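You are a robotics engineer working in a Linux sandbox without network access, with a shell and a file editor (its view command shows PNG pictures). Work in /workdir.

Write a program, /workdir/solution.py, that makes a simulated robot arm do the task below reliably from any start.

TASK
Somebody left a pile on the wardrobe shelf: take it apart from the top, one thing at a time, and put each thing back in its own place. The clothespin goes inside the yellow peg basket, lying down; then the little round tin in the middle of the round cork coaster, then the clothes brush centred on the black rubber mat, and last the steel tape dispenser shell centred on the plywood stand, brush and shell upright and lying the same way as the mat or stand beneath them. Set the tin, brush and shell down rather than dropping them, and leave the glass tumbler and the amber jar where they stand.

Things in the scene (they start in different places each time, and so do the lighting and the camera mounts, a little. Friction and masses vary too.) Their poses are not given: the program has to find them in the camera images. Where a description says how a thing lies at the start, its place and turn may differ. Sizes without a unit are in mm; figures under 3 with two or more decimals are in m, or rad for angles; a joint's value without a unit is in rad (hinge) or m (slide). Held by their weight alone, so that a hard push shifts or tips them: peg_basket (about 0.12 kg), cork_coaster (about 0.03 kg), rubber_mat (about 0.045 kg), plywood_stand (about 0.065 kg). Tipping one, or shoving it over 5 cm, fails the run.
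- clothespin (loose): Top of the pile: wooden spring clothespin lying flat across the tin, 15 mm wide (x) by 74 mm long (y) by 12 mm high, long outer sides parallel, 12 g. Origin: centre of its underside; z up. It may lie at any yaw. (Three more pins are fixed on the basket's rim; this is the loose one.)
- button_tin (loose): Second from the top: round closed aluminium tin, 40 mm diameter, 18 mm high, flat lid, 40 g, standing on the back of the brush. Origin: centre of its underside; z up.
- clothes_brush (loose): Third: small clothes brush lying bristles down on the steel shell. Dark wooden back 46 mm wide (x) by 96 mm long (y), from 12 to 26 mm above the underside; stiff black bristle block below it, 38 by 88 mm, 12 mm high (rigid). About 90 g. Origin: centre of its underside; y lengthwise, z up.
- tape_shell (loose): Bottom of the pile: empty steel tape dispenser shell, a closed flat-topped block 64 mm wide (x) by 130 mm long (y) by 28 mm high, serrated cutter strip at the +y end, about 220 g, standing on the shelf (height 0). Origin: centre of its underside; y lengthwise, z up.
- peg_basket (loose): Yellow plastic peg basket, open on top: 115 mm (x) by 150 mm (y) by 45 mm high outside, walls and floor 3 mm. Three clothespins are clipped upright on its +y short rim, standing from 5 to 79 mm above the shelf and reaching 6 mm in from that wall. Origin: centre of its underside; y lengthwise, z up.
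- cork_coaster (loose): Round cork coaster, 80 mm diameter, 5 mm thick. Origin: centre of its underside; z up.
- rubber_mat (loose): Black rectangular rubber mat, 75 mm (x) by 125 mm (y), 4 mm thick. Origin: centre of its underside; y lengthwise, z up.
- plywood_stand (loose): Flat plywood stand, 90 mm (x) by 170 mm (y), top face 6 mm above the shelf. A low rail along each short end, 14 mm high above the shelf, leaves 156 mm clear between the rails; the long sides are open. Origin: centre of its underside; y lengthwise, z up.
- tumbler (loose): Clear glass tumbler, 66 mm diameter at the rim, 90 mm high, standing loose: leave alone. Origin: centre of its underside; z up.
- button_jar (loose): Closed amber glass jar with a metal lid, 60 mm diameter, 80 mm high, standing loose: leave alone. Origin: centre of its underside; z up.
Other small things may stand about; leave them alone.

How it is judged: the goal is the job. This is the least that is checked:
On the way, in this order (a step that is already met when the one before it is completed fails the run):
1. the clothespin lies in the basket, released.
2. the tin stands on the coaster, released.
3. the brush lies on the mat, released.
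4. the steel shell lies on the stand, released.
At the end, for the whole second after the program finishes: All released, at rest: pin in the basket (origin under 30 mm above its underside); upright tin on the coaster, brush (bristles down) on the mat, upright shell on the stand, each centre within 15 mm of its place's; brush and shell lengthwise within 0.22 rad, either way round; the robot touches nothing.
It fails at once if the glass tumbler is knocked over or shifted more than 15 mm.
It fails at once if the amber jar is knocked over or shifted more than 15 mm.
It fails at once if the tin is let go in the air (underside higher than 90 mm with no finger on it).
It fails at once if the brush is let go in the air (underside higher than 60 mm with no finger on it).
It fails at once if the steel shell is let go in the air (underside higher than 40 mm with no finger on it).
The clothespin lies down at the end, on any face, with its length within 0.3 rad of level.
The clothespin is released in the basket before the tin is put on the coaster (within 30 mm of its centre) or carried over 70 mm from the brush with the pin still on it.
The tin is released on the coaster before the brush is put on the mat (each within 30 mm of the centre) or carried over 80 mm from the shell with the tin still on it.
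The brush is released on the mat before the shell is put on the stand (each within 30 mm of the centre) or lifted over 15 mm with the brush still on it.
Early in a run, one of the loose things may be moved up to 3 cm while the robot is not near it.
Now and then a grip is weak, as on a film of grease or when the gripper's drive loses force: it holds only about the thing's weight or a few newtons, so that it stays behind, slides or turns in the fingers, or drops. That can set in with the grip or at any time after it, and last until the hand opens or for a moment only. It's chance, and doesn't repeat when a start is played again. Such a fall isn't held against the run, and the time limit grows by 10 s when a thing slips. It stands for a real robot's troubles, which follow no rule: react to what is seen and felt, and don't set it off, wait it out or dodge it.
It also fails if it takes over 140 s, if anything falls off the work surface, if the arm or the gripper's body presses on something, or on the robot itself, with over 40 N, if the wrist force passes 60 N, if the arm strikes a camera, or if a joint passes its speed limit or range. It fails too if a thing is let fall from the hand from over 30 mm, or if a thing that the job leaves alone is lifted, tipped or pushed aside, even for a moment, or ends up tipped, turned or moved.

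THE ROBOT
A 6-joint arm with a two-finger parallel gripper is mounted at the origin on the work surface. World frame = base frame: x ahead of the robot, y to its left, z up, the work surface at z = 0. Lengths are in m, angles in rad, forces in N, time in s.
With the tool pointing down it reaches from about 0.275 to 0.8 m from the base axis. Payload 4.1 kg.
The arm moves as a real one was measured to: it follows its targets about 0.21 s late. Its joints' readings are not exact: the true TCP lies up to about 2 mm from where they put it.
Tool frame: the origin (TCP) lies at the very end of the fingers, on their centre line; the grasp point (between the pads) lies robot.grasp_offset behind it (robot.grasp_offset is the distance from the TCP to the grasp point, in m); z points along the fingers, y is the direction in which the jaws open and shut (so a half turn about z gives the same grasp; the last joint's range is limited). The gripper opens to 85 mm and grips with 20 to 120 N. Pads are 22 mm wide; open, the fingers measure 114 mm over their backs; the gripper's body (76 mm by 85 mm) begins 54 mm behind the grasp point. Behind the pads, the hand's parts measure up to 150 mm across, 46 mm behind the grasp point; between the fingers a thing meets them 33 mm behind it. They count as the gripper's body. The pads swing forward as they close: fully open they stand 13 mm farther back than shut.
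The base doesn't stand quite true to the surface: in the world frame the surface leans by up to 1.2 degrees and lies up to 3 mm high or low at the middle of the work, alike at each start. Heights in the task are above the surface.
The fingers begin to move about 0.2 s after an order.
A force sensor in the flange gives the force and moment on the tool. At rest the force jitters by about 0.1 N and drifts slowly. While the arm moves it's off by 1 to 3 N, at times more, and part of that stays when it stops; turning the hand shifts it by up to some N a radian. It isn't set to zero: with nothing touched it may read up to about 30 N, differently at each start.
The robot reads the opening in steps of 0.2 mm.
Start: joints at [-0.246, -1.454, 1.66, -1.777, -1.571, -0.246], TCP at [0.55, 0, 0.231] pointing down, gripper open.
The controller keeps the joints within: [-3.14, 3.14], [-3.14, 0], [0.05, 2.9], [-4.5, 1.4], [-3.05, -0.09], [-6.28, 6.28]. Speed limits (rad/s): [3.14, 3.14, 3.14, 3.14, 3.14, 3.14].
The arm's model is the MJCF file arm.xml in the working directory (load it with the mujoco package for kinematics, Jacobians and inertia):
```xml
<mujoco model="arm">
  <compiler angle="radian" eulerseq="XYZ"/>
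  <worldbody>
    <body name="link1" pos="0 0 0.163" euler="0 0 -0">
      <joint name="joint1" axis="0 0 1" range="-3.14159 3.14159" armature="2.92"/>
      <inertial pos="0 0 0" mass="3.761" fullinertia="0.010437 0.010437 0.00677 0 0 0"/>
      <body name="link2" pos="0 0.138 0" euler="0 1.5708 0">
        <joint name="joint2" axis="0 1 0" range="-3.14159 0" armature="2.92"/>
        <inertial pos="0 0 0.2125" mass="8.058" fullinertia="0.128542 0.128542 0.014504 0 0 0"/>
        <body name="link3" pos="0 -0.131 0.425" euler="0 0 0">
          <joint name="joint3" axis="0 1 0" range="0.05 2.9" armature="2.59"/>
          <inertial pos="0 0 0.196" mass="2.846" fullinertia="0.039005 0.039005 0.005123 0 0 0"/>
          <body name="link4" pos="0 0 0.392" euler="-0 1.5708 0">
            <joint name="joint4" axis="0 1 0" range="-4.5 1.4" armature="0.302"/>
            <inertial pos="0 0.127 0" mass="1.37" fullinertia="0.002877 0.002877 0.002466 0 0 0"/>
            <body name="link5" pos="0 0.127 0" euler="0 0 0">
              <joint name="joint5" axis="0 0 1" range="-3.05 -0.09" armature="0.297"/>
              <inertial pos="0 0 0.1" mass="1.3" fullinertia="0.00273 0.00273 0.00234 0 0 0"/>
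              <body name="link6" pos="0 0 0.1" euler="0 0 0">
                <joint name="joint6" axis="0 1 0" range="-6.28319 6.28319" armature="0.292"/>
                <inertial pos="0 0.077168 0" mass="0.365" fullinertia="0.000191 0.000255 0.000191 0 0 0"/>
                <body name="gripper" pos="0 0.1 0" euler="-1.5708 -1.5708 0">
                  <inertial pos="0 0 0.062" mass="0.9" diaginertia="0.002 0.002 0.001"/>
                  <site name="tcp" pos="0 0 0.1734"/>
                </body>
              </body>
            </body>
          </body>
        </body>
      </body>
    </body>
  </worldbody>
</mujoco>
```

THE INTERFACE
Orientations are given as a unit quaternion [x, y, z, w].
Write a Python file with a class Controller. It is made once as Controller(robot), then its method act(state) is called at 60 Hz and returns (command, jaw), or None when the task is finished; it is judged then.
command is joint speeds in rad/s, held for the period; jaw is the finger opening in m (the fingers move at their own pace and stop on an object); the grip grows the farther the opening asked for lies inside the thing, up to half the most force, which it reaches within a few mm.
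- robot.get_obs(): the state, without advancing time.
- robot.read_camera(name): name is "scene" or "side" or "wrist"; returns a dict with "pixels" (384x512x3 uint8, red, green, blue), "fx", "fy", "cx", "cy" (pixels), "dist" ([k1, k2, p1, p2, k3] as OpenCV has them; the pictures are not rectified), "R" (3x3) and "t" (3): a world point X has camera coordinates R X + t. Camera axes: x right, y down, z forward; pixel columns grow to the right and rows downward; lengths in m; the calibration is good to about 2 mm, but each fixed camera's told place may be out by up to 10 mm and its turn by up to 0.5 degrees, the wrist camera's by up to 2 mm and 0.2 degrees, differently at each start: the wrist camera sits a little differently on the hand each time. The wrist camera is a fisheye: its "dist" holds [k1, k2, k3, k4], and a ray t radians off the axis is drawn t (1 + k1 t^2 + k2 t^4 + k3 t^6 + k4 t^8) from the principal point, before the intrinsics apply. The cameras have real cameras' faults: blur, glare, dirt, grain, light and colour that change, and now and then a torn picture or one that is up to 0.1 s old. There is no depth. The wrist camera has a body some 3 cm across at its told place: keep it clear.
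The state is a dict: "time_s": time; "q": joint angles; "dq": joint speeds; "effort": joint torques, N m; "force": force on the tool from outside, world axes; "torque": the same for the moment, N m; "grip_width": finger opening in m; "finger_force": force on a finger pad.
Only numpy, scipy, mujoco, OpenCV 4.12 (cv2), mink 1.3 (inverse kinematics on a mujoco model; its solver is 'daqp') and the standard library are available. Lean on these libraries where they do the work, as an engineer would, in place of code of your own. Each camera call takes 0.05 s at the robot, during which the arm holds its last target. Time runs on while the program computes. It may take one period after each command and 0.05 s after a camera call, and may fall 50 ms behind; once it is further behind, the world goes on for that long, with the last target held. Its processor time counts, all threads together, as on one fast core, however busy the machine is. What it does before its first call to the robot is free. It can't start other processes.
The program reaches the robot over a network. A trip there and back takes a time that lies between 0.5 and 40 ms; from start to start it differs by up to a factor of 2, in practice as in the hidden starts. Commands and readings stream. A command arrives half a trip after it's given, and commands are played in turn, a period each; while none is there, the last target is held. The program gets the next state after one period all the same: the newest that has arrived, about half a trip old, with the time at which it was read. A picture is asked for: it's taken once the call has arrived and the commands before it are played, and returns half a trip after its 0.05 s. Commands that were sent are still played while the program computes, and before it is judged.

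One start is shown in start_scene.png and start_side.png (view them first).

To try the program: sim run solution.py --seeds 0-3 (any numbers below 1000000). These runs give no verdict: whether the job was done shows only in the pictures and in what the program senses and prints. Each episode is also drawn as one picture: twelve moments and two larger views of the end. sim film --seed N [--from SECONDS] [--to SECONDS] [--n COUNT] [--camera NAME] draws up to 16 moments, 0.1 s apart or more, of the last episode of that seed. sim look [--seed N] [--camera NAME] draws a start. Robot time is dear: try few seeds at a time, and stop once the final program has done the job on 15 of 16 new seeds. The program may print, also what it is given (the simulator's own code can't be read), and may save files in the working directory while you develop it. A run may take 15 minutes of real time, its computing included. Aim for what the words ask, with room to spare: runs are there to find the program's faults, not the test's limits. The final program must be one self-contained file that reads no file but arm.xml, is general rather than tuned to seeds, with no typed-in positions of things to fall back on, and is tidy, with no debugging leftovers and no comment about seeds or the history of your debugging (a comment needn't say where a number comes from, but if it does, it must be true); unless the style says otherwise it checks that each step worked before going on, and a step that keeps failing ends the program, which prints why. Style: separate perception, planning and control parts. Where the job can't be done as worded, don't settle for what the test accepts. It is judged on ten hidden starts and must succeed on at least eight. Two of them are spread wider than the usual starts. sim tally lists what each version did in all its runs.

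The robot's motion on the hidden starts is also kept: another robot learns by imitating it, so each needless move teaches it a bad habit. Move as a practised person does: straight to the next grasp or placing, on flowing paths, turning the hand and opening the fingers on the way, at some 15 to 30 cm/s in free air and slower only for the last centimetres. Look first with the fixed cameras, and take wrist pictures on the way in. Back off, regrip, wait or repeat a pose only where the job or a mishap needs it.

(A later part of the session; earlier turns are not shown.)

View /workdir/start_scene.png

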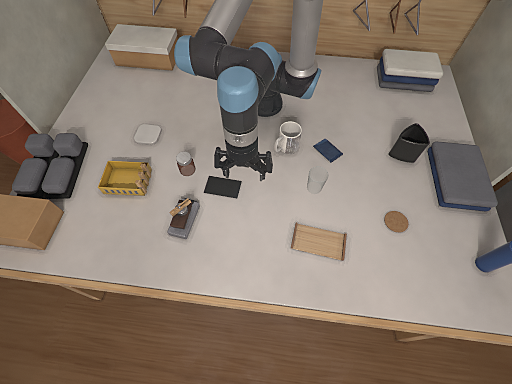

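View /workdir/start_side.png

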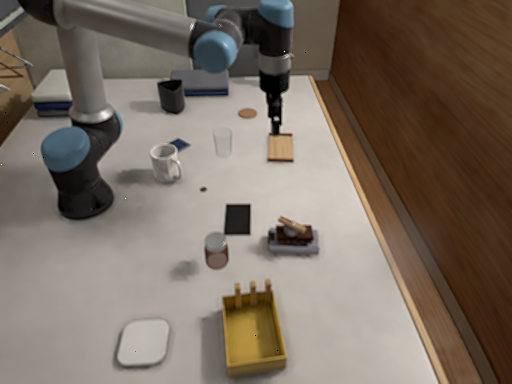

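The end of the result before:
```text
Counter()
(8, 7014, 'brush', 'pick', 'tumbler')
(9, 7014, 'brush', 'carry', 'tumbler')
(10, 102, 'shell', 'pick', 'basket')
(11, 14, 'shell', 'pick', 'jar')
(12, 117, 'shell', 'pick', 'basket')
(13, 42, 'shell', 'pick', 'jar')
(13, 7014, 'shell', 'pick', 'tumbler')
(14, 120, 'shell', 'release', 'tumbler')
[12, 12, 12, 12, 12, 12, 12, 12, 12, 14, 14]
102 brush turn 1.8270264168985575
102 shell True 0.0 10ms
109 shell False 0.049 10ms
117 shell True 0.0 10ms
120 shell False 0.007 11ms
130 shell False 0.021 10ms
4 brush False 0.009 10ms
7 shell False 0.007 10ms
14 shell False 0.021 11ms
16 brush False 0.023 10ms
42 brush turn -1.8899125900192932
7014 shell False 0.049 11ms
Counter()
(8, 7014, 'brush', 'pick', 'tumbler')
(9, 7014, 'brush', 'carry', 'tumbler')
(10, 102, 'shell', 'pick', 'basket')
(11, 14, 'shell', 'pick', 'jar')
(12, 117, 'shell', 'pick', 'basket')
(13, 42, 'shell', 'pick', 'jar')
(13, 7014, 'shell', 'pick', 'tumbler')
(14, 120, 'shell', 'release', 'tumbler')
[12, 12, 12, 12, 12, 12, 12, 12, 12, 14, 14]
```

```bash
cd /workdir && export OMP_NUM_THREADS=1 && sed -i 's/np.clip(np.minimum(TIGHT, room\[-1\] - 0.001), 0.7 \* room\[-1\], None).clip(None, ROOM)/np.minimum(ROOM, 0.7 * room[-1])/' solution.py && diff dev/sol_v7000.py solution.py; awk 'length>116{print FILENAME": "FNR" "length}' solution.py; python -m pyflakes solution.py 2>/dev/null; sim run solution.py --seeds 7100-7103
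```

```text
192c192
<         return np.array([[x, y, z] for x in (-half_depth, half_depth) for y, z in profile])
---
>         return np.array([[x, y, z] for x in (-half_depth, 0, half_depth) for y, z in profile])
197c197,198
<     links = [(inner, tip + 0.04), (inner + 0.016, tip + 0.04), (inner + 0.034, tip + 0.05),
---
>     knuckle = np.array([inner + 0.034, tip + 0.05])
>     links = [(inner, tip + 0.04), (inner + 0.016, tip + 0.04), knuckle, (knuckle + (0.07, 0.1)) / 2,
738a740,749
>     def track_bystanders(self, view):
>         """Refines the poses of the jar and the tumbler, where a wrist view shows them from nearby."""
>         for name in BYSTANDERS:
>             thing = self.things[name]
>             near = np.linalg.norm(view.eye[:2] - thing.pose[:2]) < 0.2
>             if near and view.coverage(thing.shape, thing.frame[:3, 3], np.eye(3))[0] > 0.6:
>                 fit = fit_thing(view, thing, 0.03, 0, pull=2.0)
>                 if fit.seen > 0.6 and fit.quality > self.LEAST_QUALITY:
>                     thing.pose, self.in_scene[name] = fit.pose, None
> 
805a817,818
> PAD_MARGIN = 0.016   # from the middle of the pads to the end of a thing
> YAW_RANGE = 1.25 * np.pi
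822,828c835,840
< def roomiest(poses, costs, body, obstacles):
<     """The cheapest hand pose, counting a lack of room as a cost, and its least room to the side."""
<     room = clearances(poses, body, obstacles)
<     beside = np.array([thing.base + thing.shape.top > poses[0, 2] + 0.01 for thing in obstacles])
<     lack = np.maximum(ROOM - room, 0) * beside
<     best = np.argmin(costs + 200 * lack.sum(axis=1) + 10 * (room < 0.002).sum(axis=1))
<     return poses[best], room[best, beside].min(initial=np.inf)
---
> def crowding(poses, opening, obstacles):
>     """What the lack of room costs at each hand pose; a radian of turning costs 1."""
>     room = clearances(poses, body_points(opening), obstacles)
>     beside = np.array([thing.base + thing.shape.top > poses[0][2] + 0.01 for thing in obstacles])
>     lack = 200 * np.maximum(ROOM - room, 0) + 600 * np.maximum(TIGHT - room, 0)
>     return (lack * beside + 10 * (room < 0.002)).sum(axis=1)
834c846
<     return result - np.pi * np.sign(result) if abs(result) > 1.25 * np.pi else result
---
>     return result - np.pi * np.sign(result) if abs(result) > YAW_RANGE else result
837,838c849,853
< def plan_grasp(name, thing, yaw, obstacles):
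<     """The hand pose and opening for taking a thing, coming from `yaw`, and whether it is hemmed in."""
---
> def plan_grasp(name, thing, place, yaw, obstacles):
>     """The hand pose and opening for taking a thing, coming from `yaw`, and whether it is hemmed in.
> 
>     A long thing is taken off its middle if the hand needs the room, where it lies or at its place.
>     """
842c857
<     slides = [0] if shape.round else np.linspace(-0.18, 0.18, 7) * shape.length
---
>     slides = [0] if shape.round else np.linspace(-1, 1, 15) * (shape.length / 2 - PAD_MARGIN)
846,851c861,870
<         costs.append(abs(option - yaw) + 60 * abs(slide) + 250 * rise)
<     for opening in (APPROACH_OPENING[name], shape.width + NARROW_GAP):
<         pose, room = roomiest(np.array(poses), costs, body_points(opening), obstacles)
<         if room > TIGHT:
<             break
<     return pose, opening, opening < APPROACH_OPENING[name]
---
>         costs.append(abs(option - yaw) + 30 * abs(slide) + 2000 * slide ** 2 + 250 * rise)
>     poses = np.array(poses)
>     if not shape.round and not place.shape.hollow:
>         placed = [carried_along(pose, thing.pose, place.pose) for pose in poses]
>         placed += np.array([0, 0, place.shape.seat - thing.base, 0])
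>         costs += crowding(placed, shape.width + RELEASE_GAP, obstacles)
>     openings = APPROACH_OPENING[name], shape.width + NARROW_GAP
>     totals = [costs + crowding(poses, opening, obstacles) + extra for opening, extra in zip(openings, (0, 1))]
>     narrow, best = divmod(np.argmin(totals), len(poses))
>     return poses[best], openings[narrow], bool(narrow)
859c878,879
<             along + np.linspace(-0.4, 0.4, 9) if place.shape.hollow else [along])
---
>             along + np.linspace(-0.4, 0.4, 9) if place.shape.hollow else
>             [option for option in along + np.pi * np.arange(-1, 2) if abs(option) <= YAW_RANGE])
865c885,886
<     return roomiest(np.array(poses), costs, body_points(shape.width + RELEASE_GAP), obstacles)[0]
---
>     poses = np.array(poses)
>     return poses[np.argmin(costs + crowding(poses, shape.width + RELEASE_GAP, obstacles))]
1198c1219
<         goal, opening, hemmed_in = plan_grasp(name, thing, arm.reference[3], others)
---
>         goal, opening, hemmed_in = plan_grasp(name, thing, self.things[PLACES[name]], arm.reference[3], others)
1213a1235
>             self.eyes.track_bystanders(view)
seed 7100: ran (29.94 s, 0.91 s of it while the program computed)
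  peaks (forces smoothed over 0.04 s; joint_speed as a share of its limit): {'wrist_N': 9.22, 'joint_speed': 0.42}
  printed:
       6.7 s  the pin is in its place
      12.6 s  the tin is in its place
      18.5 s  the brush is in its place
      21.7 s  the grip on the shell is weak
      27.8 s  the shell is in its place
seed 7101: ran (28.15 s, 1.09 s of it while the program computed)
  peaks (forces smoothed over 0.04 s; joint_speed as a share of its limit): {'wrist_N': 7.75, 'joint_speed': 0.39}
  printed:
       7.6 s  the pin is in its place
      14.6 s  the tin is in its place
      20.5 s  the brush is in its place
      26.7 s  the shell is in its place
seed 7102: ran (28.23 s, 1.36 s of it while the program computed)
  peaks (forces smoothed over 0.04 s; joint_speed as a share of its limit): {'wrist_N': 13.98, 'joint_speed': 0.26}
  printed:
       7.7 s  the pin is in its place
      14.4 s  the tin is in its place
      20.4 s  the brush is in its place
      26.8 s  the shell is in its place
seed 7103: ran (34.46 s, 3.06 s of it while the program computed)
  peaks (forces smoothed over 0.04 s; joint_speed as a share of its limit): {'wrist_N': 15.03, 'joint_speed': 0.4}
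  printed:
      10.0 s  the pin is in its place
      16.9 s  the tin is in its place
      23.5 s  the brush is in its place
      32.3 s  the shell is in its place
seed 7100 drawn, picture: /workdir/pics/film_142_7100.png
seed 7101 drawn, picture: /workdir/pics/film_142_7101.png
seed 7102 drawn, picture: /workdir/pics/film_142_7102.png
seed 7103 drawn, picture: /workdir/pics/film_142_7103.png
4 run
```

```bash
cd /workdir && python - <<'E'
exec(open('dev/ed.py').read())
edit(("""    poses = np.array(poses)
    if not shape.round and not place.shape.hollow:
        placed = [carried_along(pose, thing.pose, place.pose) for pose in poses]
        placed += np.array([0, 0, place.shape.seat - thing.base, 0])
""","""    poses, costs = np.array(poses), np.array(costs)
    if not shape.round and not place.shape.hollow:
        placed = np.array([carried_along(pose, thing.pose, place.pose) for pose in poses])
        placed[:, 2] += place.shape.seat - thing.base
"""),("""    poses = np.array(poses)
    return poses[np.argmin""","""    poses, costs = np.array(poses), np.array(costs)
    return poses[np.argmin"""))
E
OMP_NUM_THREADS=1 python dev/t13.py | head -13
cat > dev/ends.py <<'E'
import cv2,sys,glob,numpy as np
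ims=[]
for s in sys.argv[1:]:
    f=max(glob.glob('pics/film_*_%s.png'%s),key=lambda n:int(n.split('_')[1]));i=cv2.imread(f)
    h=i.shape[0];top=np.vstack([i[:225,:300],i[450:675,900:]]);row=np.hstack([top,i[675:1125]])
    cv2.putText(row,s,(310,60),0,1,(0,0,255),2);ims.append(row)
cv2.imwrite('pics/m0.png',np.vstack(ims))
E
python dev/ends.py 7100 7101 7102 7103
```

View /workdir/pics/m0.png

```text
102 brush turn 1.8270264168985575
102 shell True 0.0 11ms
109 shell False 0.049 11ms
117 shell True 0.0 12ms
120 shell False 0.007 11ms
130 shell False 0.021 11ms
4 brush False 0.009 11ms
7 shell False 0.007 11ms
14 shell False 0.021 11ms
16 brush False 0.023 11ms
42 brush turn -1.8899125900192932
7014 shell False 0.049 11ms
Counter()
```

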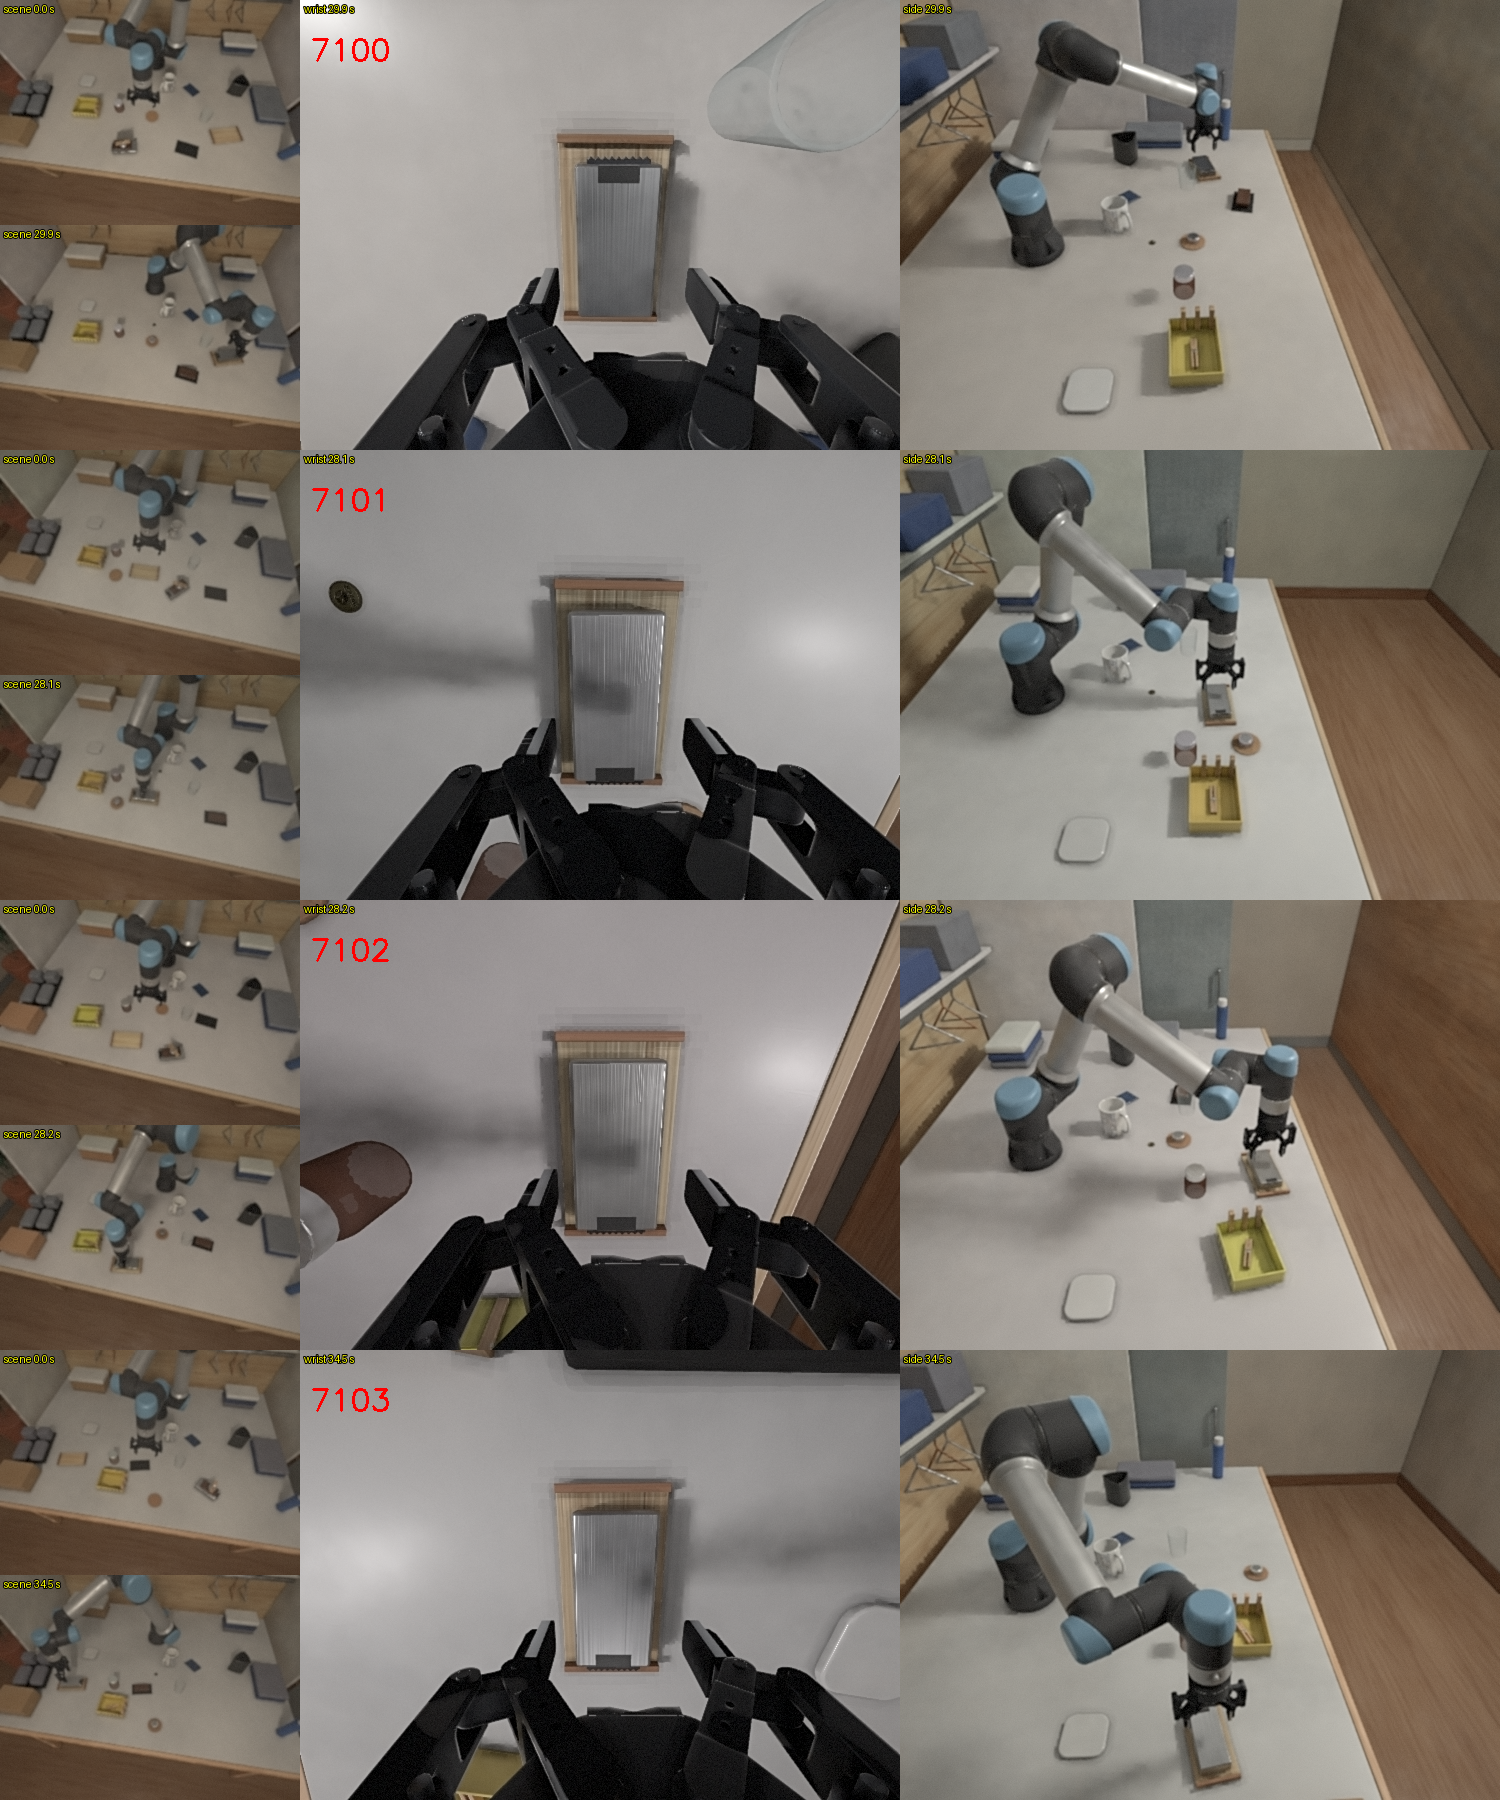

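```bash
cd /workdir && for r in 7104-7107 7108-7111; do sim run solution.py --seeds $r | grep -v -e 'is in its place' -e printed -e drawn | sed 's/(forces smoothed.*limit)//'; done; python dev/ends.py 7104 7105 7106 7107; cp pics/m0.png pics/m1.png; python dev/ends.py 7108 7109 7110 7111
```

View /workdir/pics/m1.png

View /workdir/pics/m0.png

```text
seed 7104: ran (28.07 s, 0.99 s of it while the program computed)
  peaks : {'wrist_N': 9.64, 'joint_speed': 0.4}
seed 7105: ran (25.73 s, 0.72 s of it while the program computed)
  peaks : {'wrist_N': 18.34, 'joint_speed': 0.31}
seed 7106: ran (30.74 s, 1.04 s of it while the program computed)
  peaks : {'wrist_N': 11.92, 'joint_speed': 0.44}
      23.2 s  the grip on the shell is weak
seed 7107: ran (34.82 s, 1.29 s of it while the program computed)
  peaks : {'wrist_N': 6.78, 'joint_speed': 0.33}
4 run
seed 7108: ran (25.77 s, 0.86 s of it while the program computed)
  peaks : {'wrist_N': 10.43, 'joint_speed': 0.4}
seed 7109: ran (29.55 s, 0.76 s of it while the program computed)
  peaks : {'wrist_N': 13.65, 'joint_speed': 0.42}
seed 7110: ran (27.88 s, 1.02 s of it while the program computed)
  peaks : {'wrist_N': 11.78, 'joint_speed': 0.34}
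seed 7111: ran (28.12 s, 0.63 s of it while the program computed)
  peaks : {'wrist_N': 14.52, 'joint_speed': 0.46}
4 run
```

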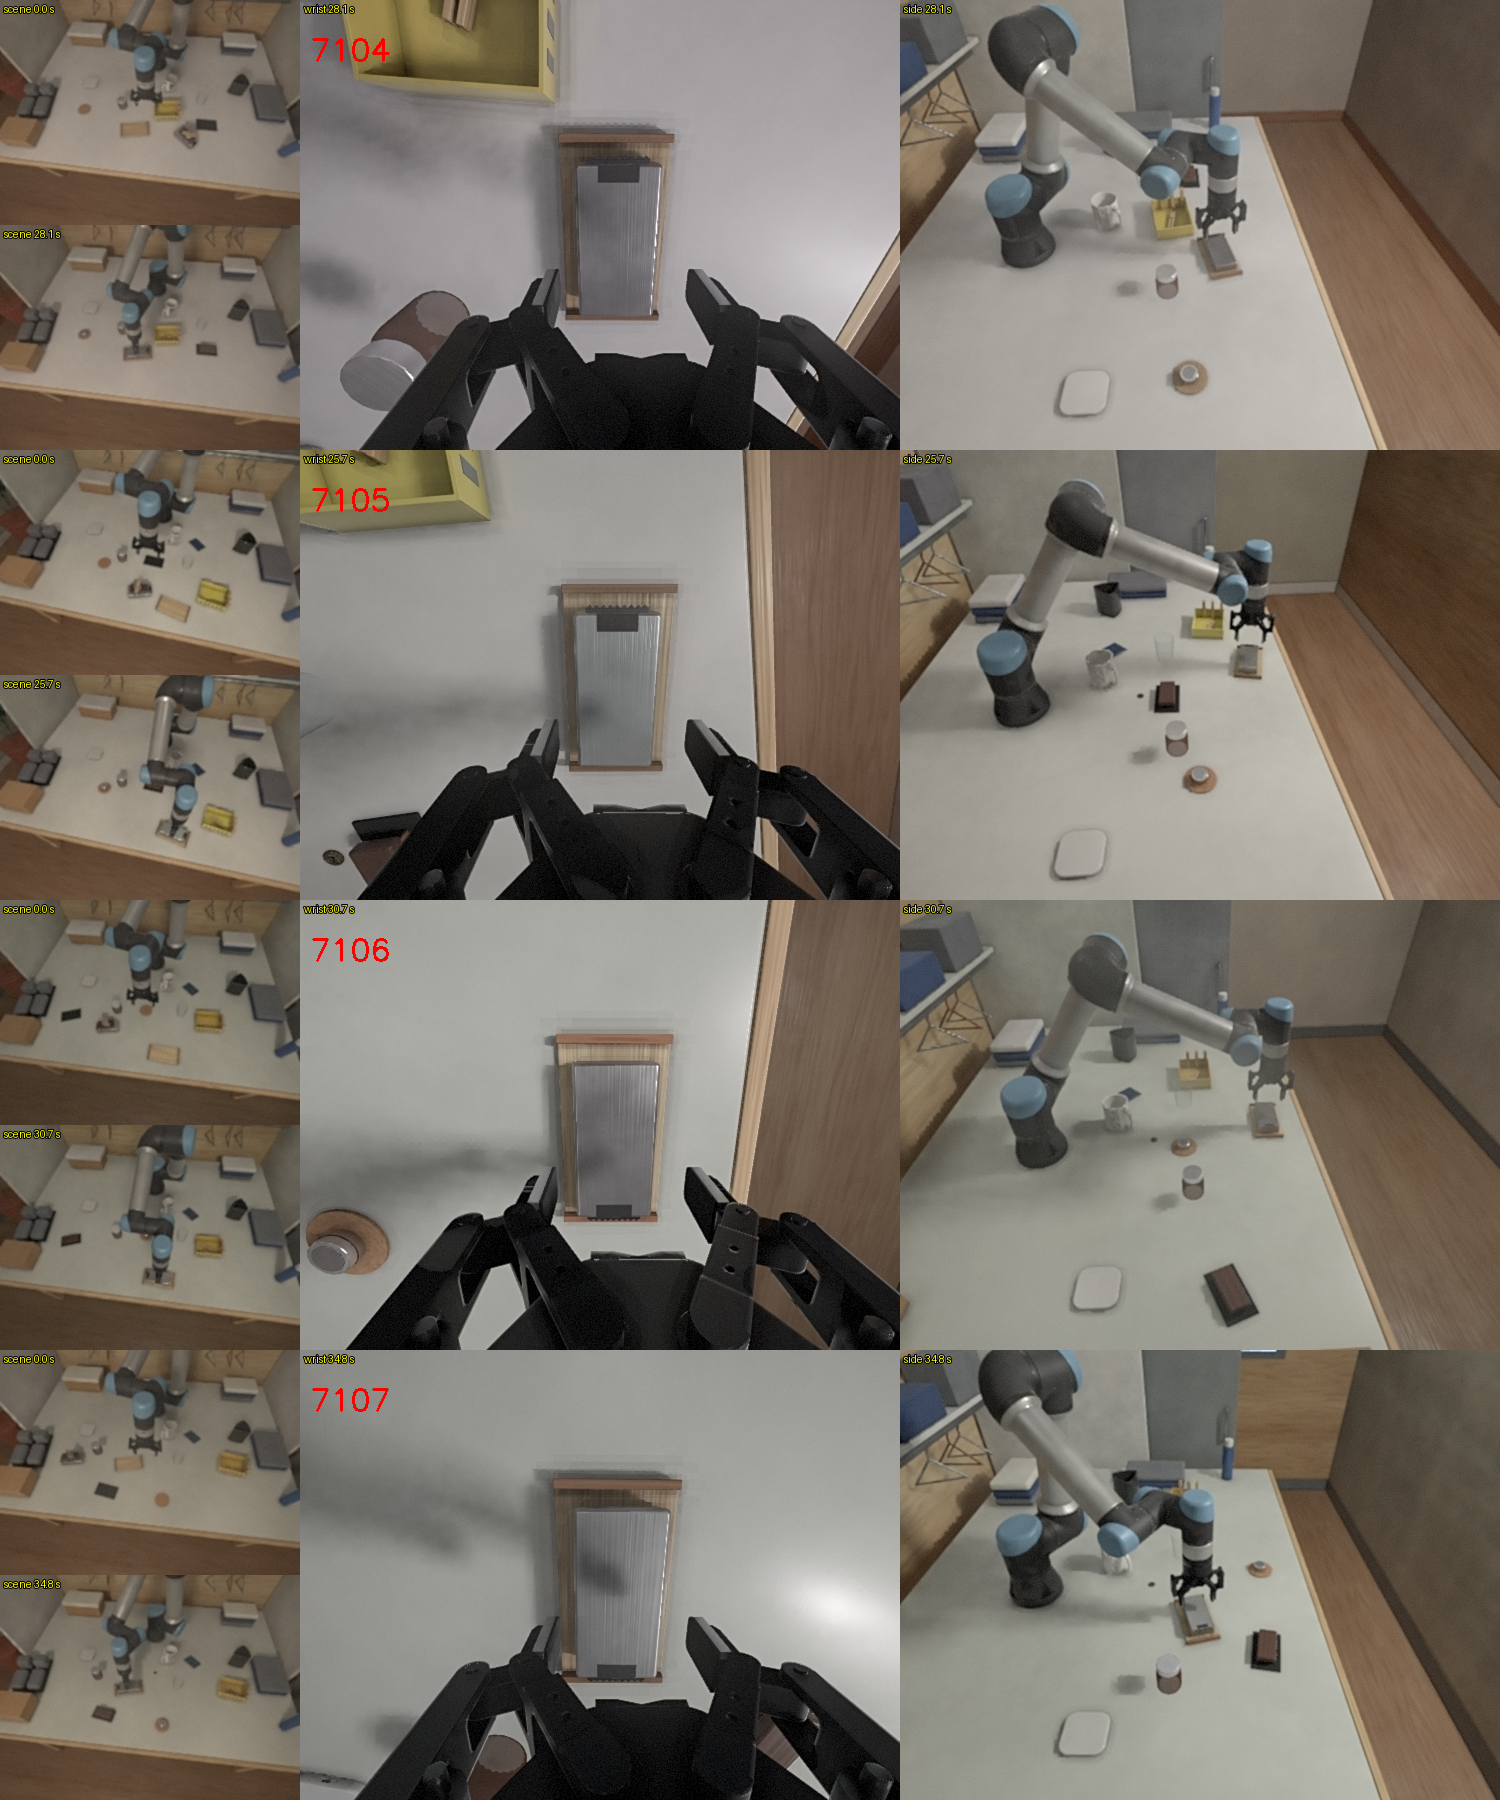

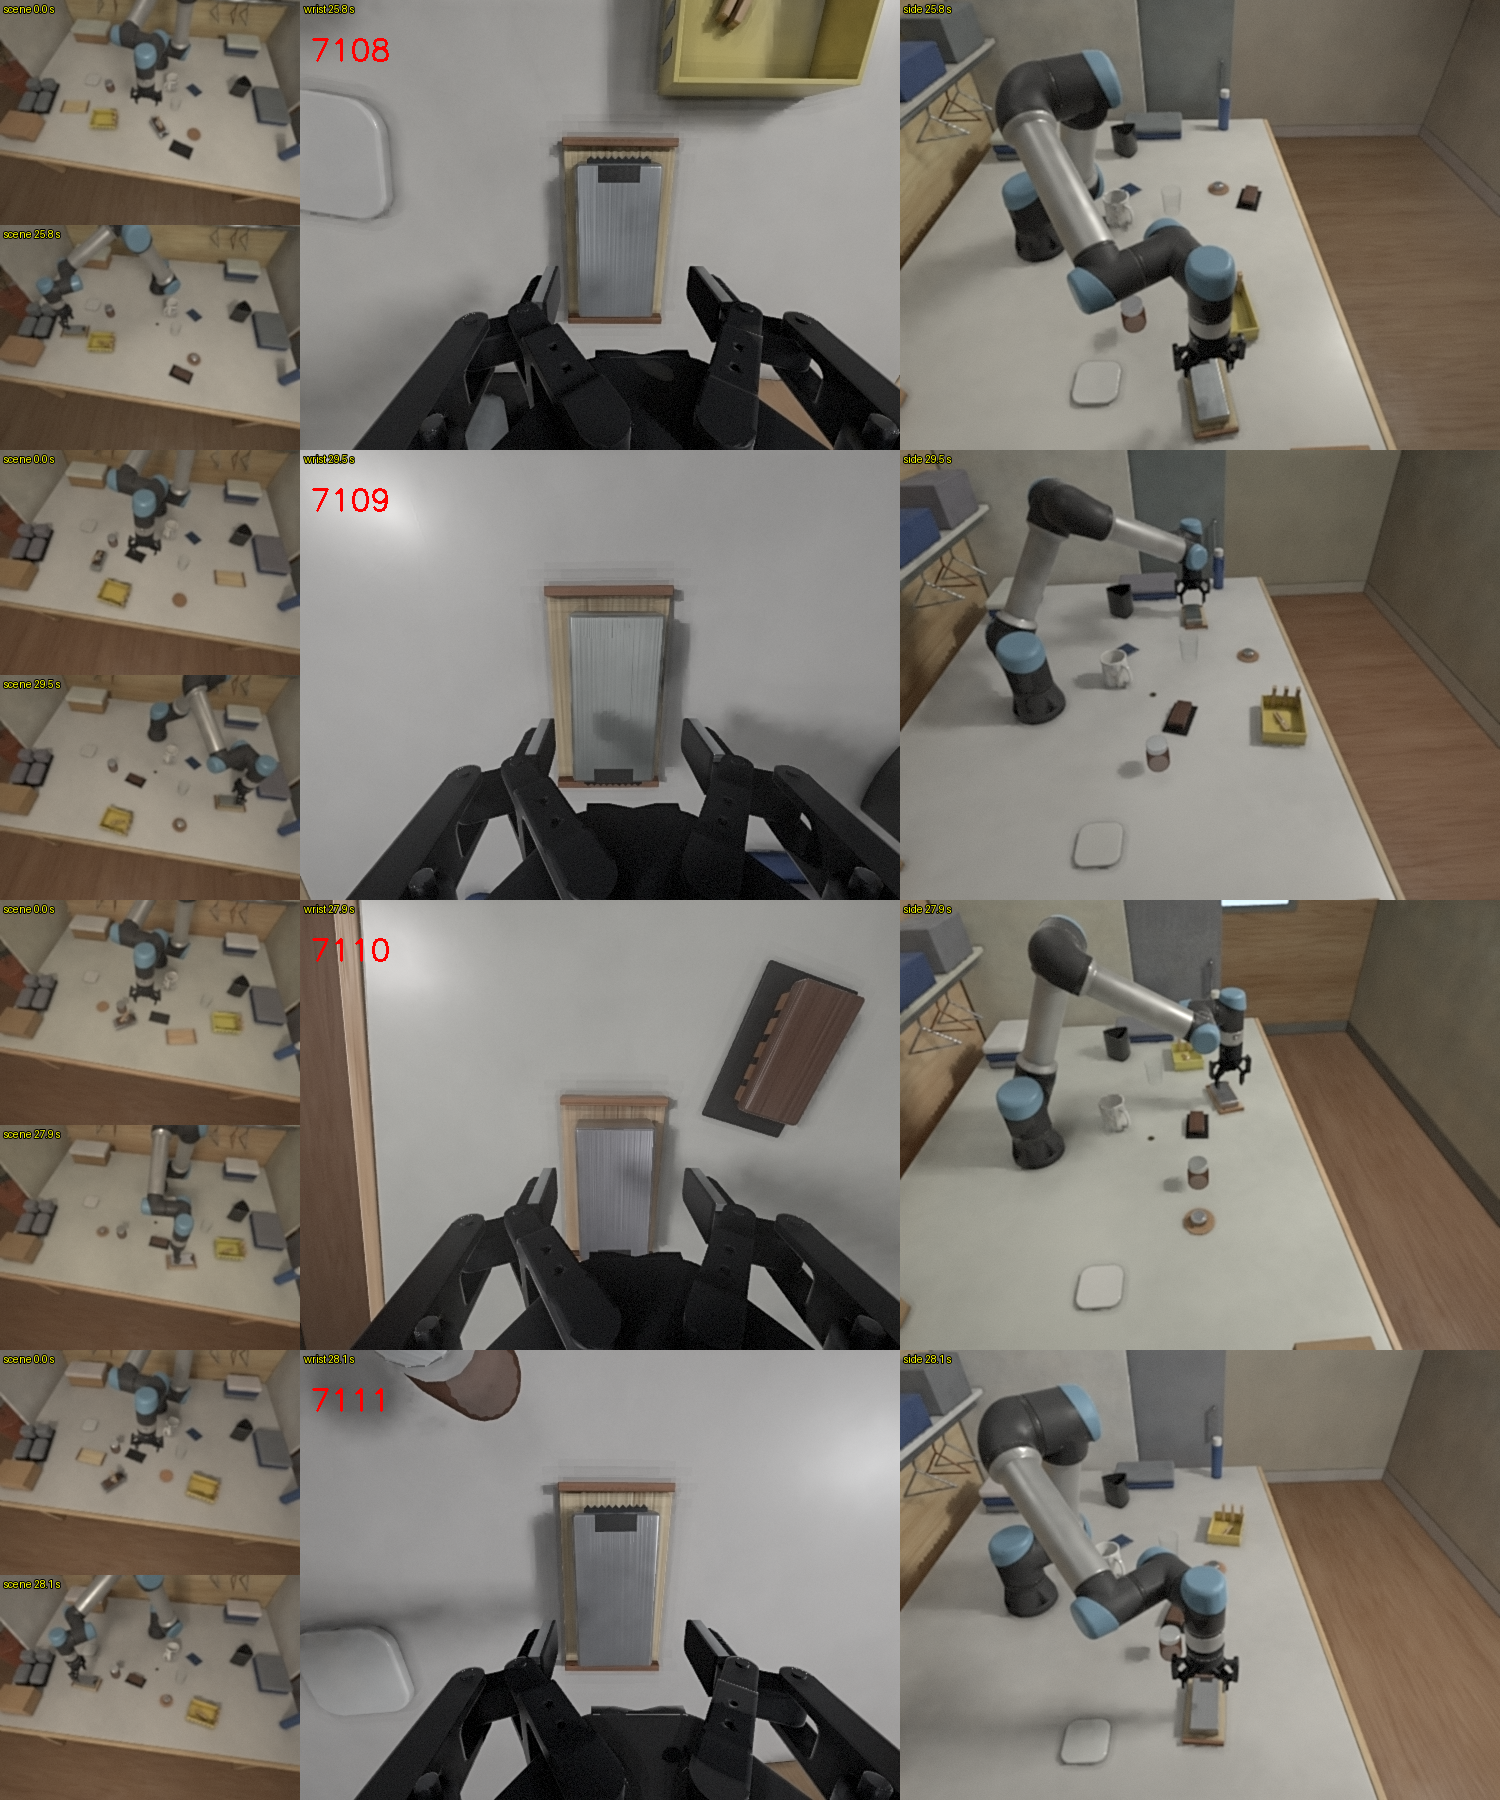

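```bash
cd /workdir && for r in 7112-7115 7116-7119; do sim run solution.py --seeds $r | grep -v -e 'pin is in its place' -e 'tin is in its' -e 'brush is in its' -e printed -e drawn | sed 's/(forces smoothed.*limit)//'; done; python dev/ends.py 7112 7113 7114 7115; cp pics/m0.png pics/m1.png; python dev/ends.py 7116 7117 7118 7119; sim tally | tail -8
```

View /workdir/pics/m1.png

View /workdir/pics/m0.png

```text
seed 7112: ran (33.07 s, 0.9 s of it while the program computed)
  peaks : {'wrist_N': 13.95, 'joint_speed': 0.44}
      30.9 s  the shell is in its place
seed 7113: ran (35.11 s, 0.95 s of it while the program computed)
  peaks : {'wrist_N': 8.03, 'joint_speed': 0.42}
      33.0 s  the shell is in its place
seed 7114: ran (28.74 s, 1.35 s of it while the program computed)
  peaks : {'wrist_N': 10.22, 'joint_speed': 0.31}
      26.6 s  the shell is in its place
seed 7115: ran (30.63 s, 1.16 s of it while the program computed)
  peaks : {'wrist_N': 10.44, 'joint_speed': 0.49}
      28.5 s  the shell is in its place
4 run
seed 7116: ran (34.03 s, 2.39 s of it while the program computed)
  peaks : {'wrist_N': 9.63, 'joint_speed': 0.45}
      31.9 s  the shell is in its place
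seed 7117: ran (36.8 s, 0.91 s of it while the program computed)
  peaks : {'wrist_N': 21.17, 'joint_speed': 0.43}
      12.5 s  the grip on the tin is weak
      34.7 s  the shell is in its place
seed 7118: ran (32.45 s, 0.7 s of it while the program computed)
  peaks : {'wrist_N': 10.18, 'joint_speed': 0.31}
      30.3 s  the shell is in its place
seed 7119: ran (26.4 s, 1.01 s of it while the program computed)
  peaks : {'wrist_N': 12.25, 'joint_speed': 0.4}
      24.3 s  the shell is in its place
4 run
version 10, dev/rec.py: 4 runs, on seeds 40-43; peak wrist force 18 N, highest fall 0 mm, largest shift of a thing to be left alone 0 mm
version 11, dev/rec.py: 4 runs, on seeds 14,16,109,120; peak wrist force 14 N, highest fall 0 mm, largest shift of a thing to be left alone 0 mm
version 12, dev/rec.py: 4 runs, on seeds 50-53; peak wrist force 13 N, highest fall 0 mm, largest shift of a thing to be left alone 0 mm
version 13, solution.py: 16 runs, on seeds 7000-7015; peak wrist force 39 N, highest fall 0 mm, largest shift of a thing to be left alone 0 mm
version 14, dev/rec.py: 1 runs, on seeds 7014; peak wrist force 34 N, highest fall 0 mm, largest shift of a thing to be left alone 0 mm
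version 15, dev/rec.py: 4 runs, on seeds 14,16,109,7014; peak wrist force 17 N, highest fall 0 mm, largest shift of a thing to be left alone 0 mm
version 16, solution.py: 4 runs, on seeds 7100-7103; peak wrist force 15 N, highest fall 0 mm, largest shift of a thing to be left alone 0 mm
version 17, solution.py as it stands: 16 runs, on seeds 7104-7119; peak wrist force 21 N, highest fall 0 mm, largest shift of a thing to be left alone 0 mm
```

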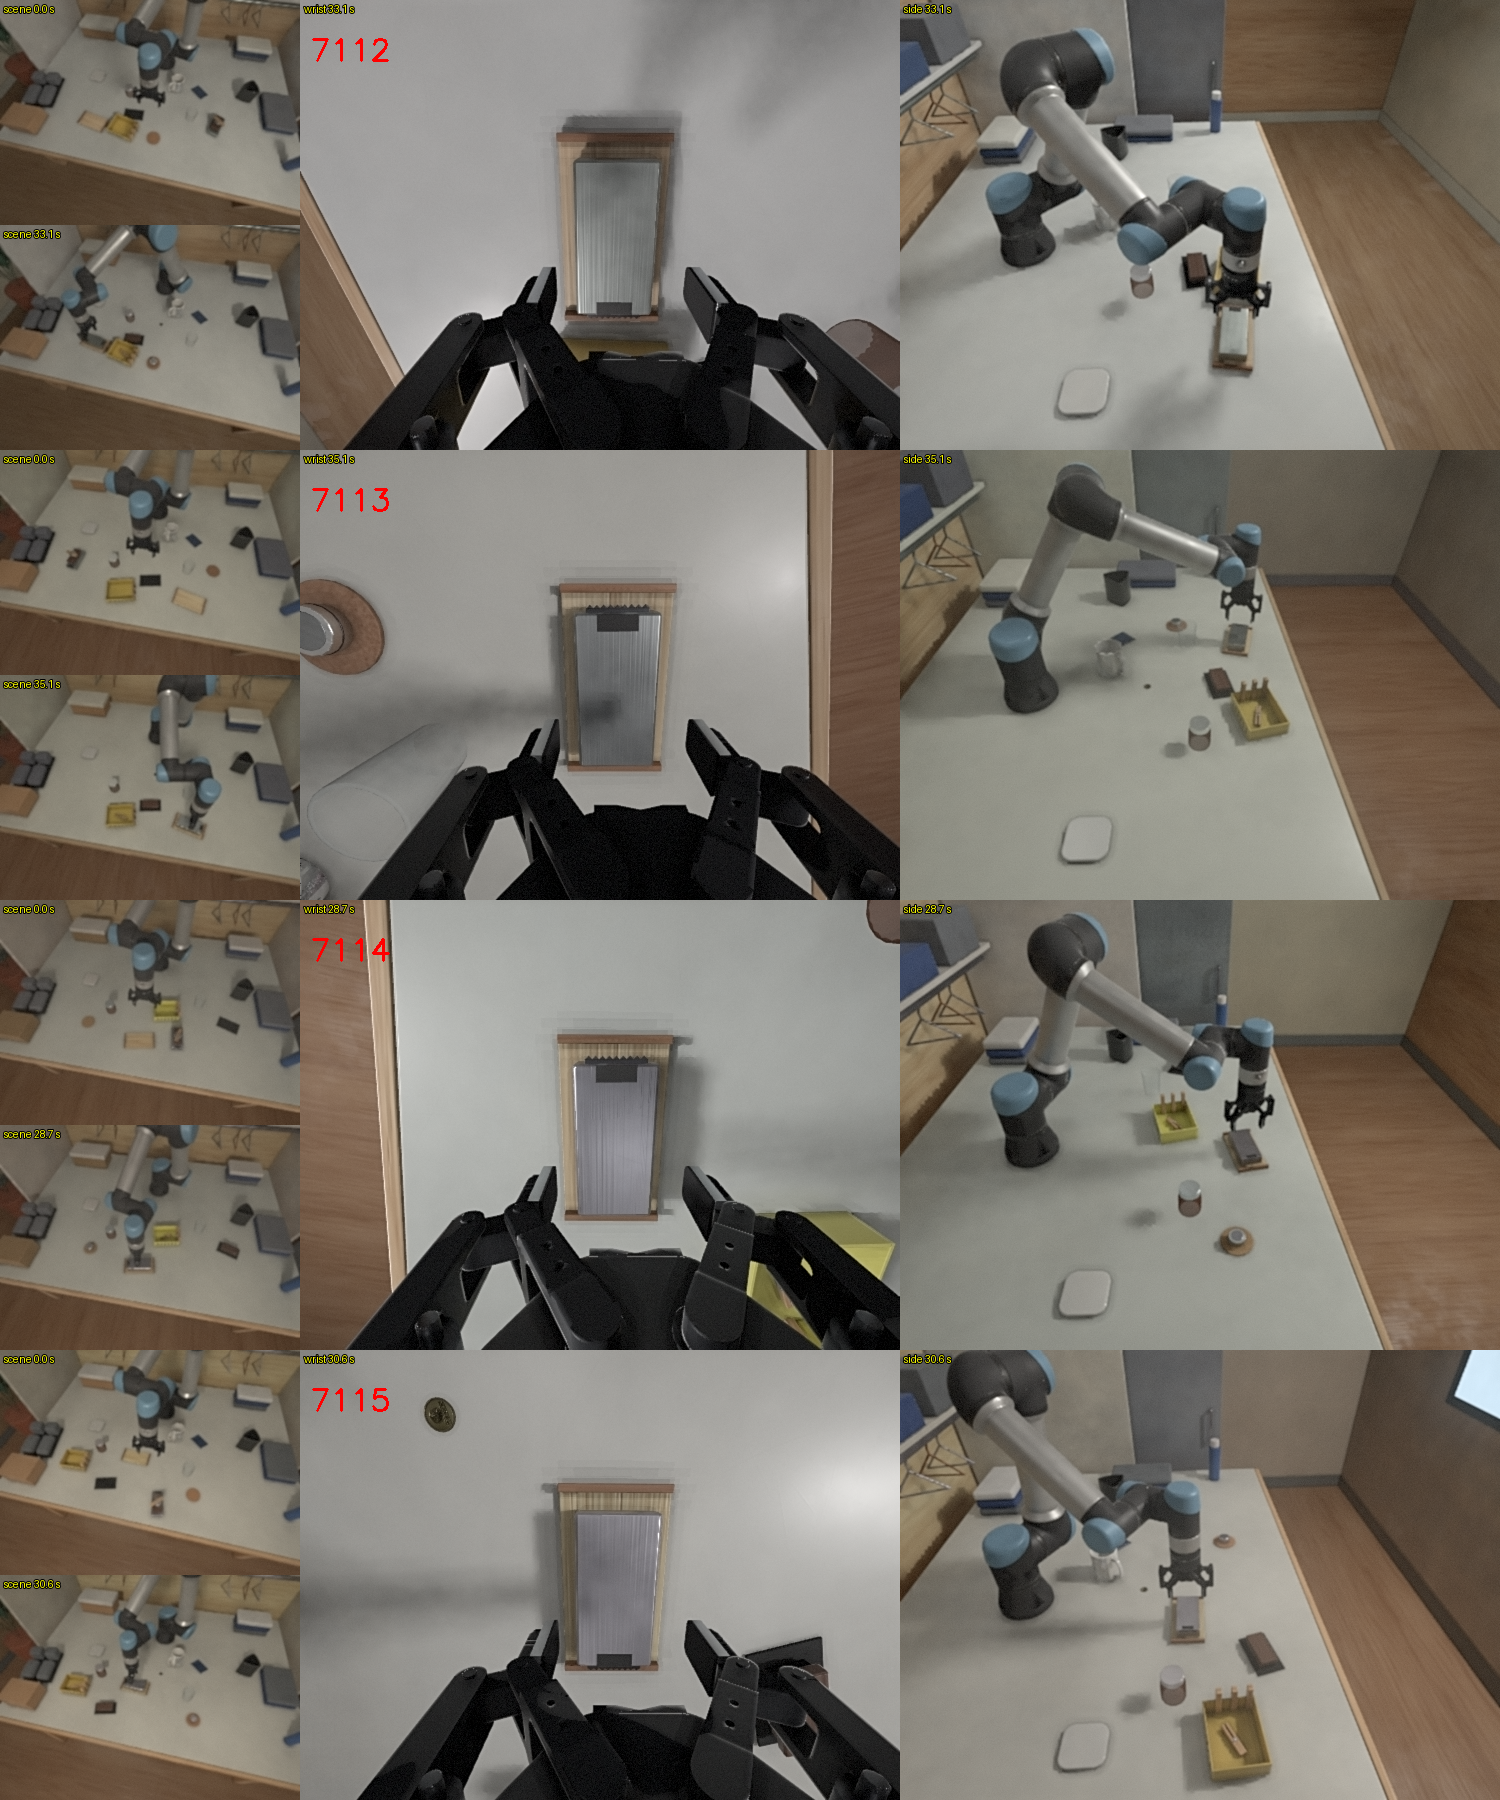

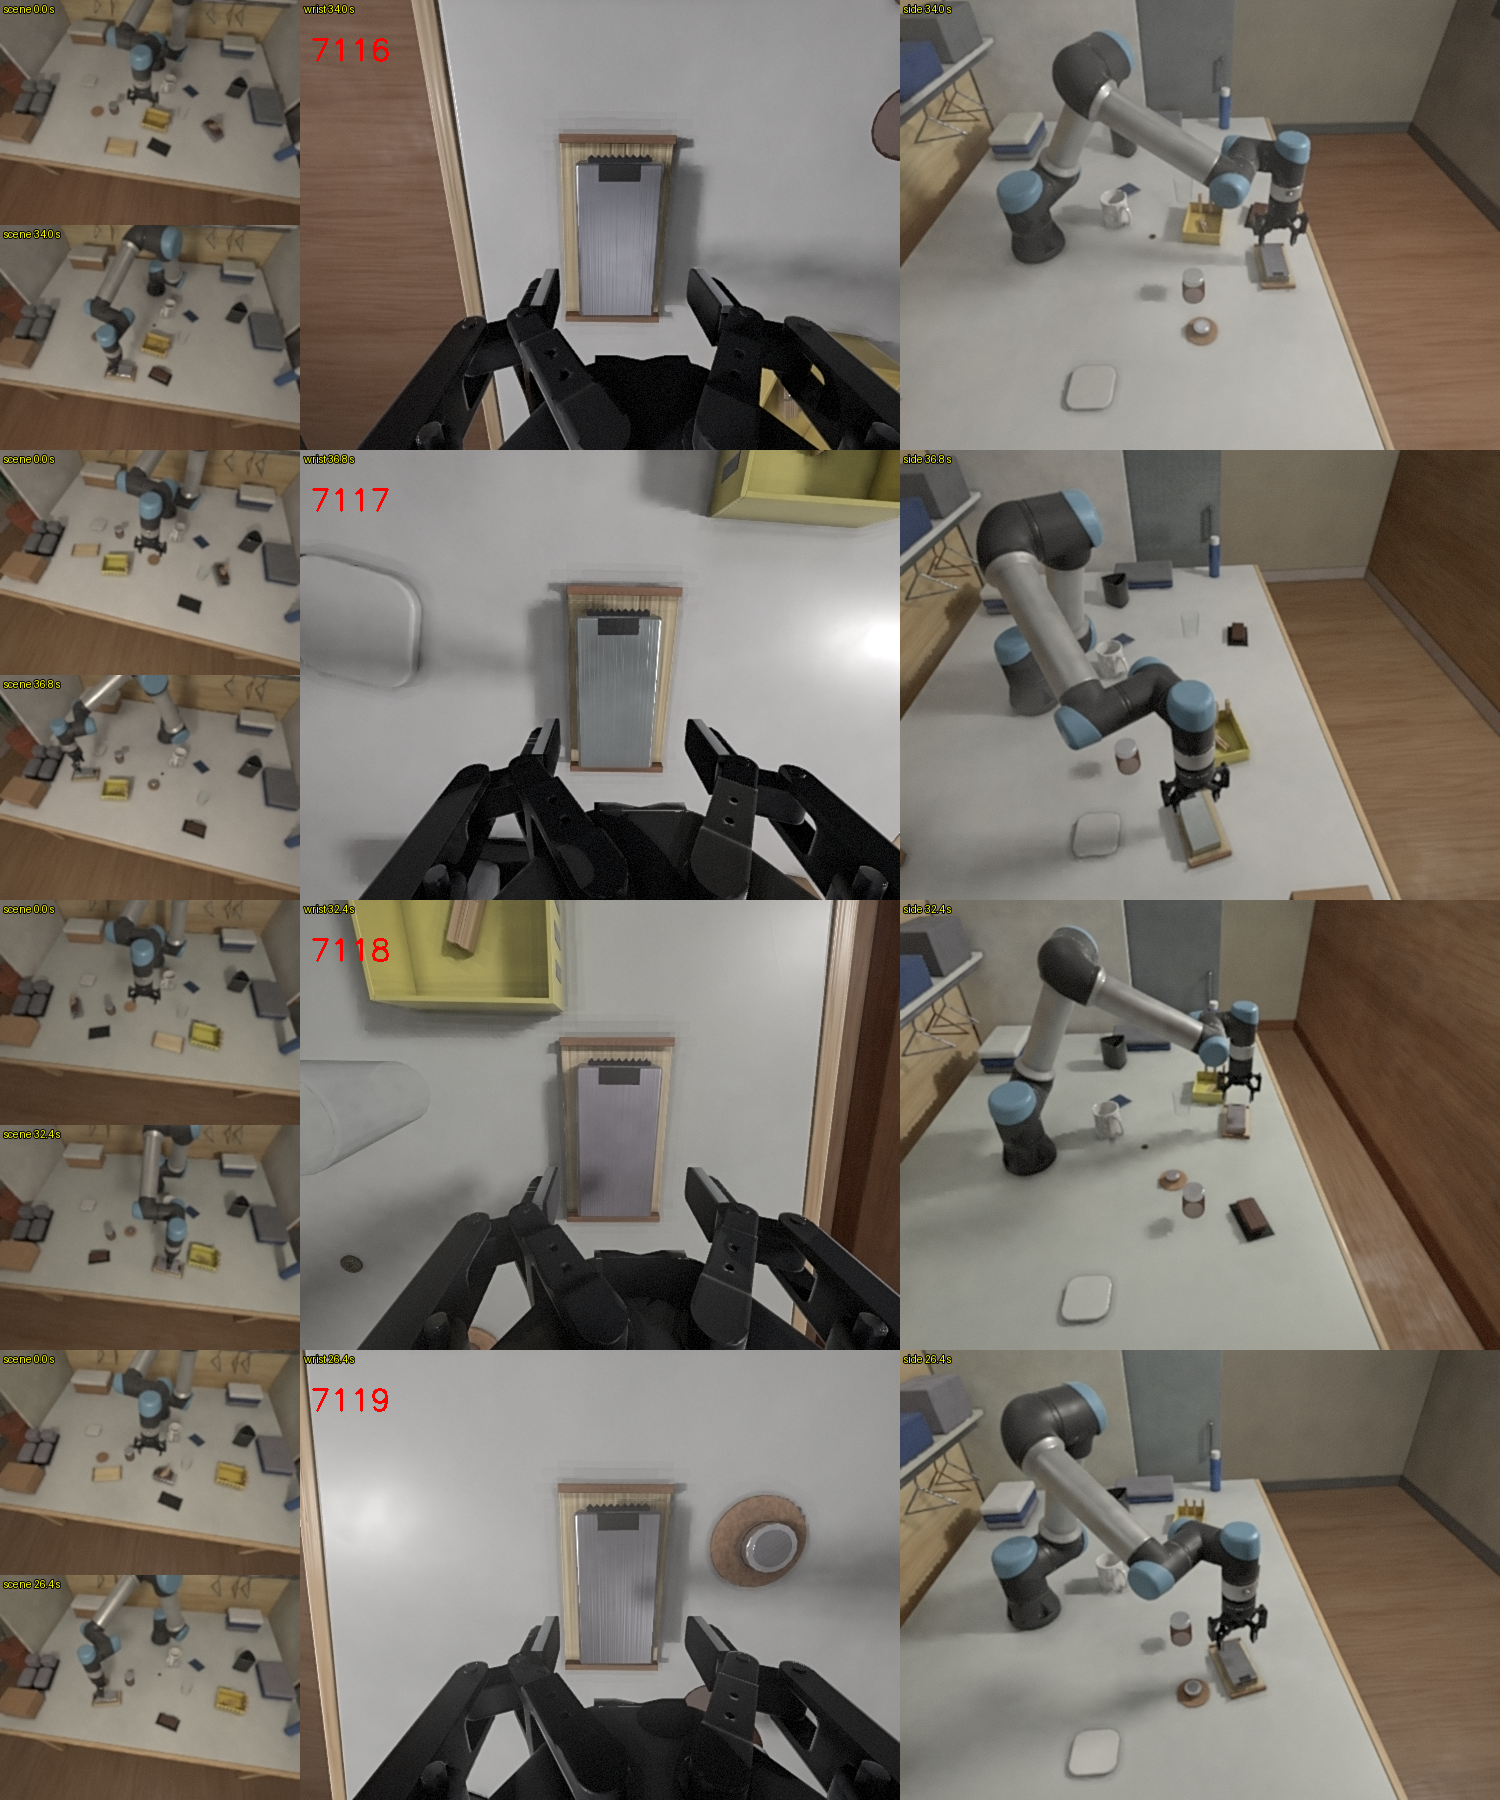

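```bash
cd /workdir && sim tally; grep -n -i -E "seed|debug|TODO|pickle|open\(" solution.py; grep -c print solution.py
```

```text
versions 1-5: 80 runs
version 6, dev/rec.py: 6 runs, on seeds 3,6-8,14,21; peak wrist force 12 N, highest fall 7 mm, largest shift of a thing to be left alone 0 mm
version 7, dev/rec.py: 8 runs, on seeds 6,30-36; peak wrist force 17 N, highest fall 3 mm, largest shift of a thing to be left alone 0 mm
version 8, dev/rec.py: 8 runs, on seeds 32,109,117,128-129,131,143,146; peak wrist force 16 N, highest fall 0 mm, largest shift of a thing to be left alone 0 mm
version 9, dev/rec.py: 3 runs, on seeds 40-42; peak wrist force 13 N, highest fall 0 mm, largest shift of a thing to be left alone 0 mm
version 10, dev/rec.py: 4 runs, on seeds 40-43; peak wrist force 18 N, highest fall 0 mm, largest shift of a thing to be left alone 0 mm
version 11, dev/rec.py: 4 runs, on seeds 14,16,109,120; peak wrist force 14 N, highest fall 0 mm, largest shift of a thing to be left alone 0 mm
version 12, dev/rec.py: 4 runs, on seeds 50-53; peak wrist force 13 N, highest fall 0 mm, largest shift of a thing to be left alone 0 mm
version 13, solution.py: 16 runs, on seeds 7000-7015; peak wrist force 39 N, highest fall 0 mm, largest shift of a thing to be left alone 0 mm
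version 14, dev/rec.py: 1 runs, on seeds 7014; peak wrist force 34 N, highest fall 0 mm, largest shift of a thing to be left alone 0 mm
version 15, dev/rec.py: 4 runs, on seeds 14,16,109,7014; peak wrist force 17 N, highest fall 0 mm, largest shift of a thing to be left alone 0 mm
version 16, solution.py: 4 runs, on seeds 7100-7103; peak wrist force 15 N, highest fall 0 mm, largest shift of a thing to be left alone 0 mm
version 17, solution.py as it stands: 16 runs, on seeds 7104-7119; peak wrist force 21 N, highest fall 0 mm, largest shift of a thing to be left alone 0 mm
3
```

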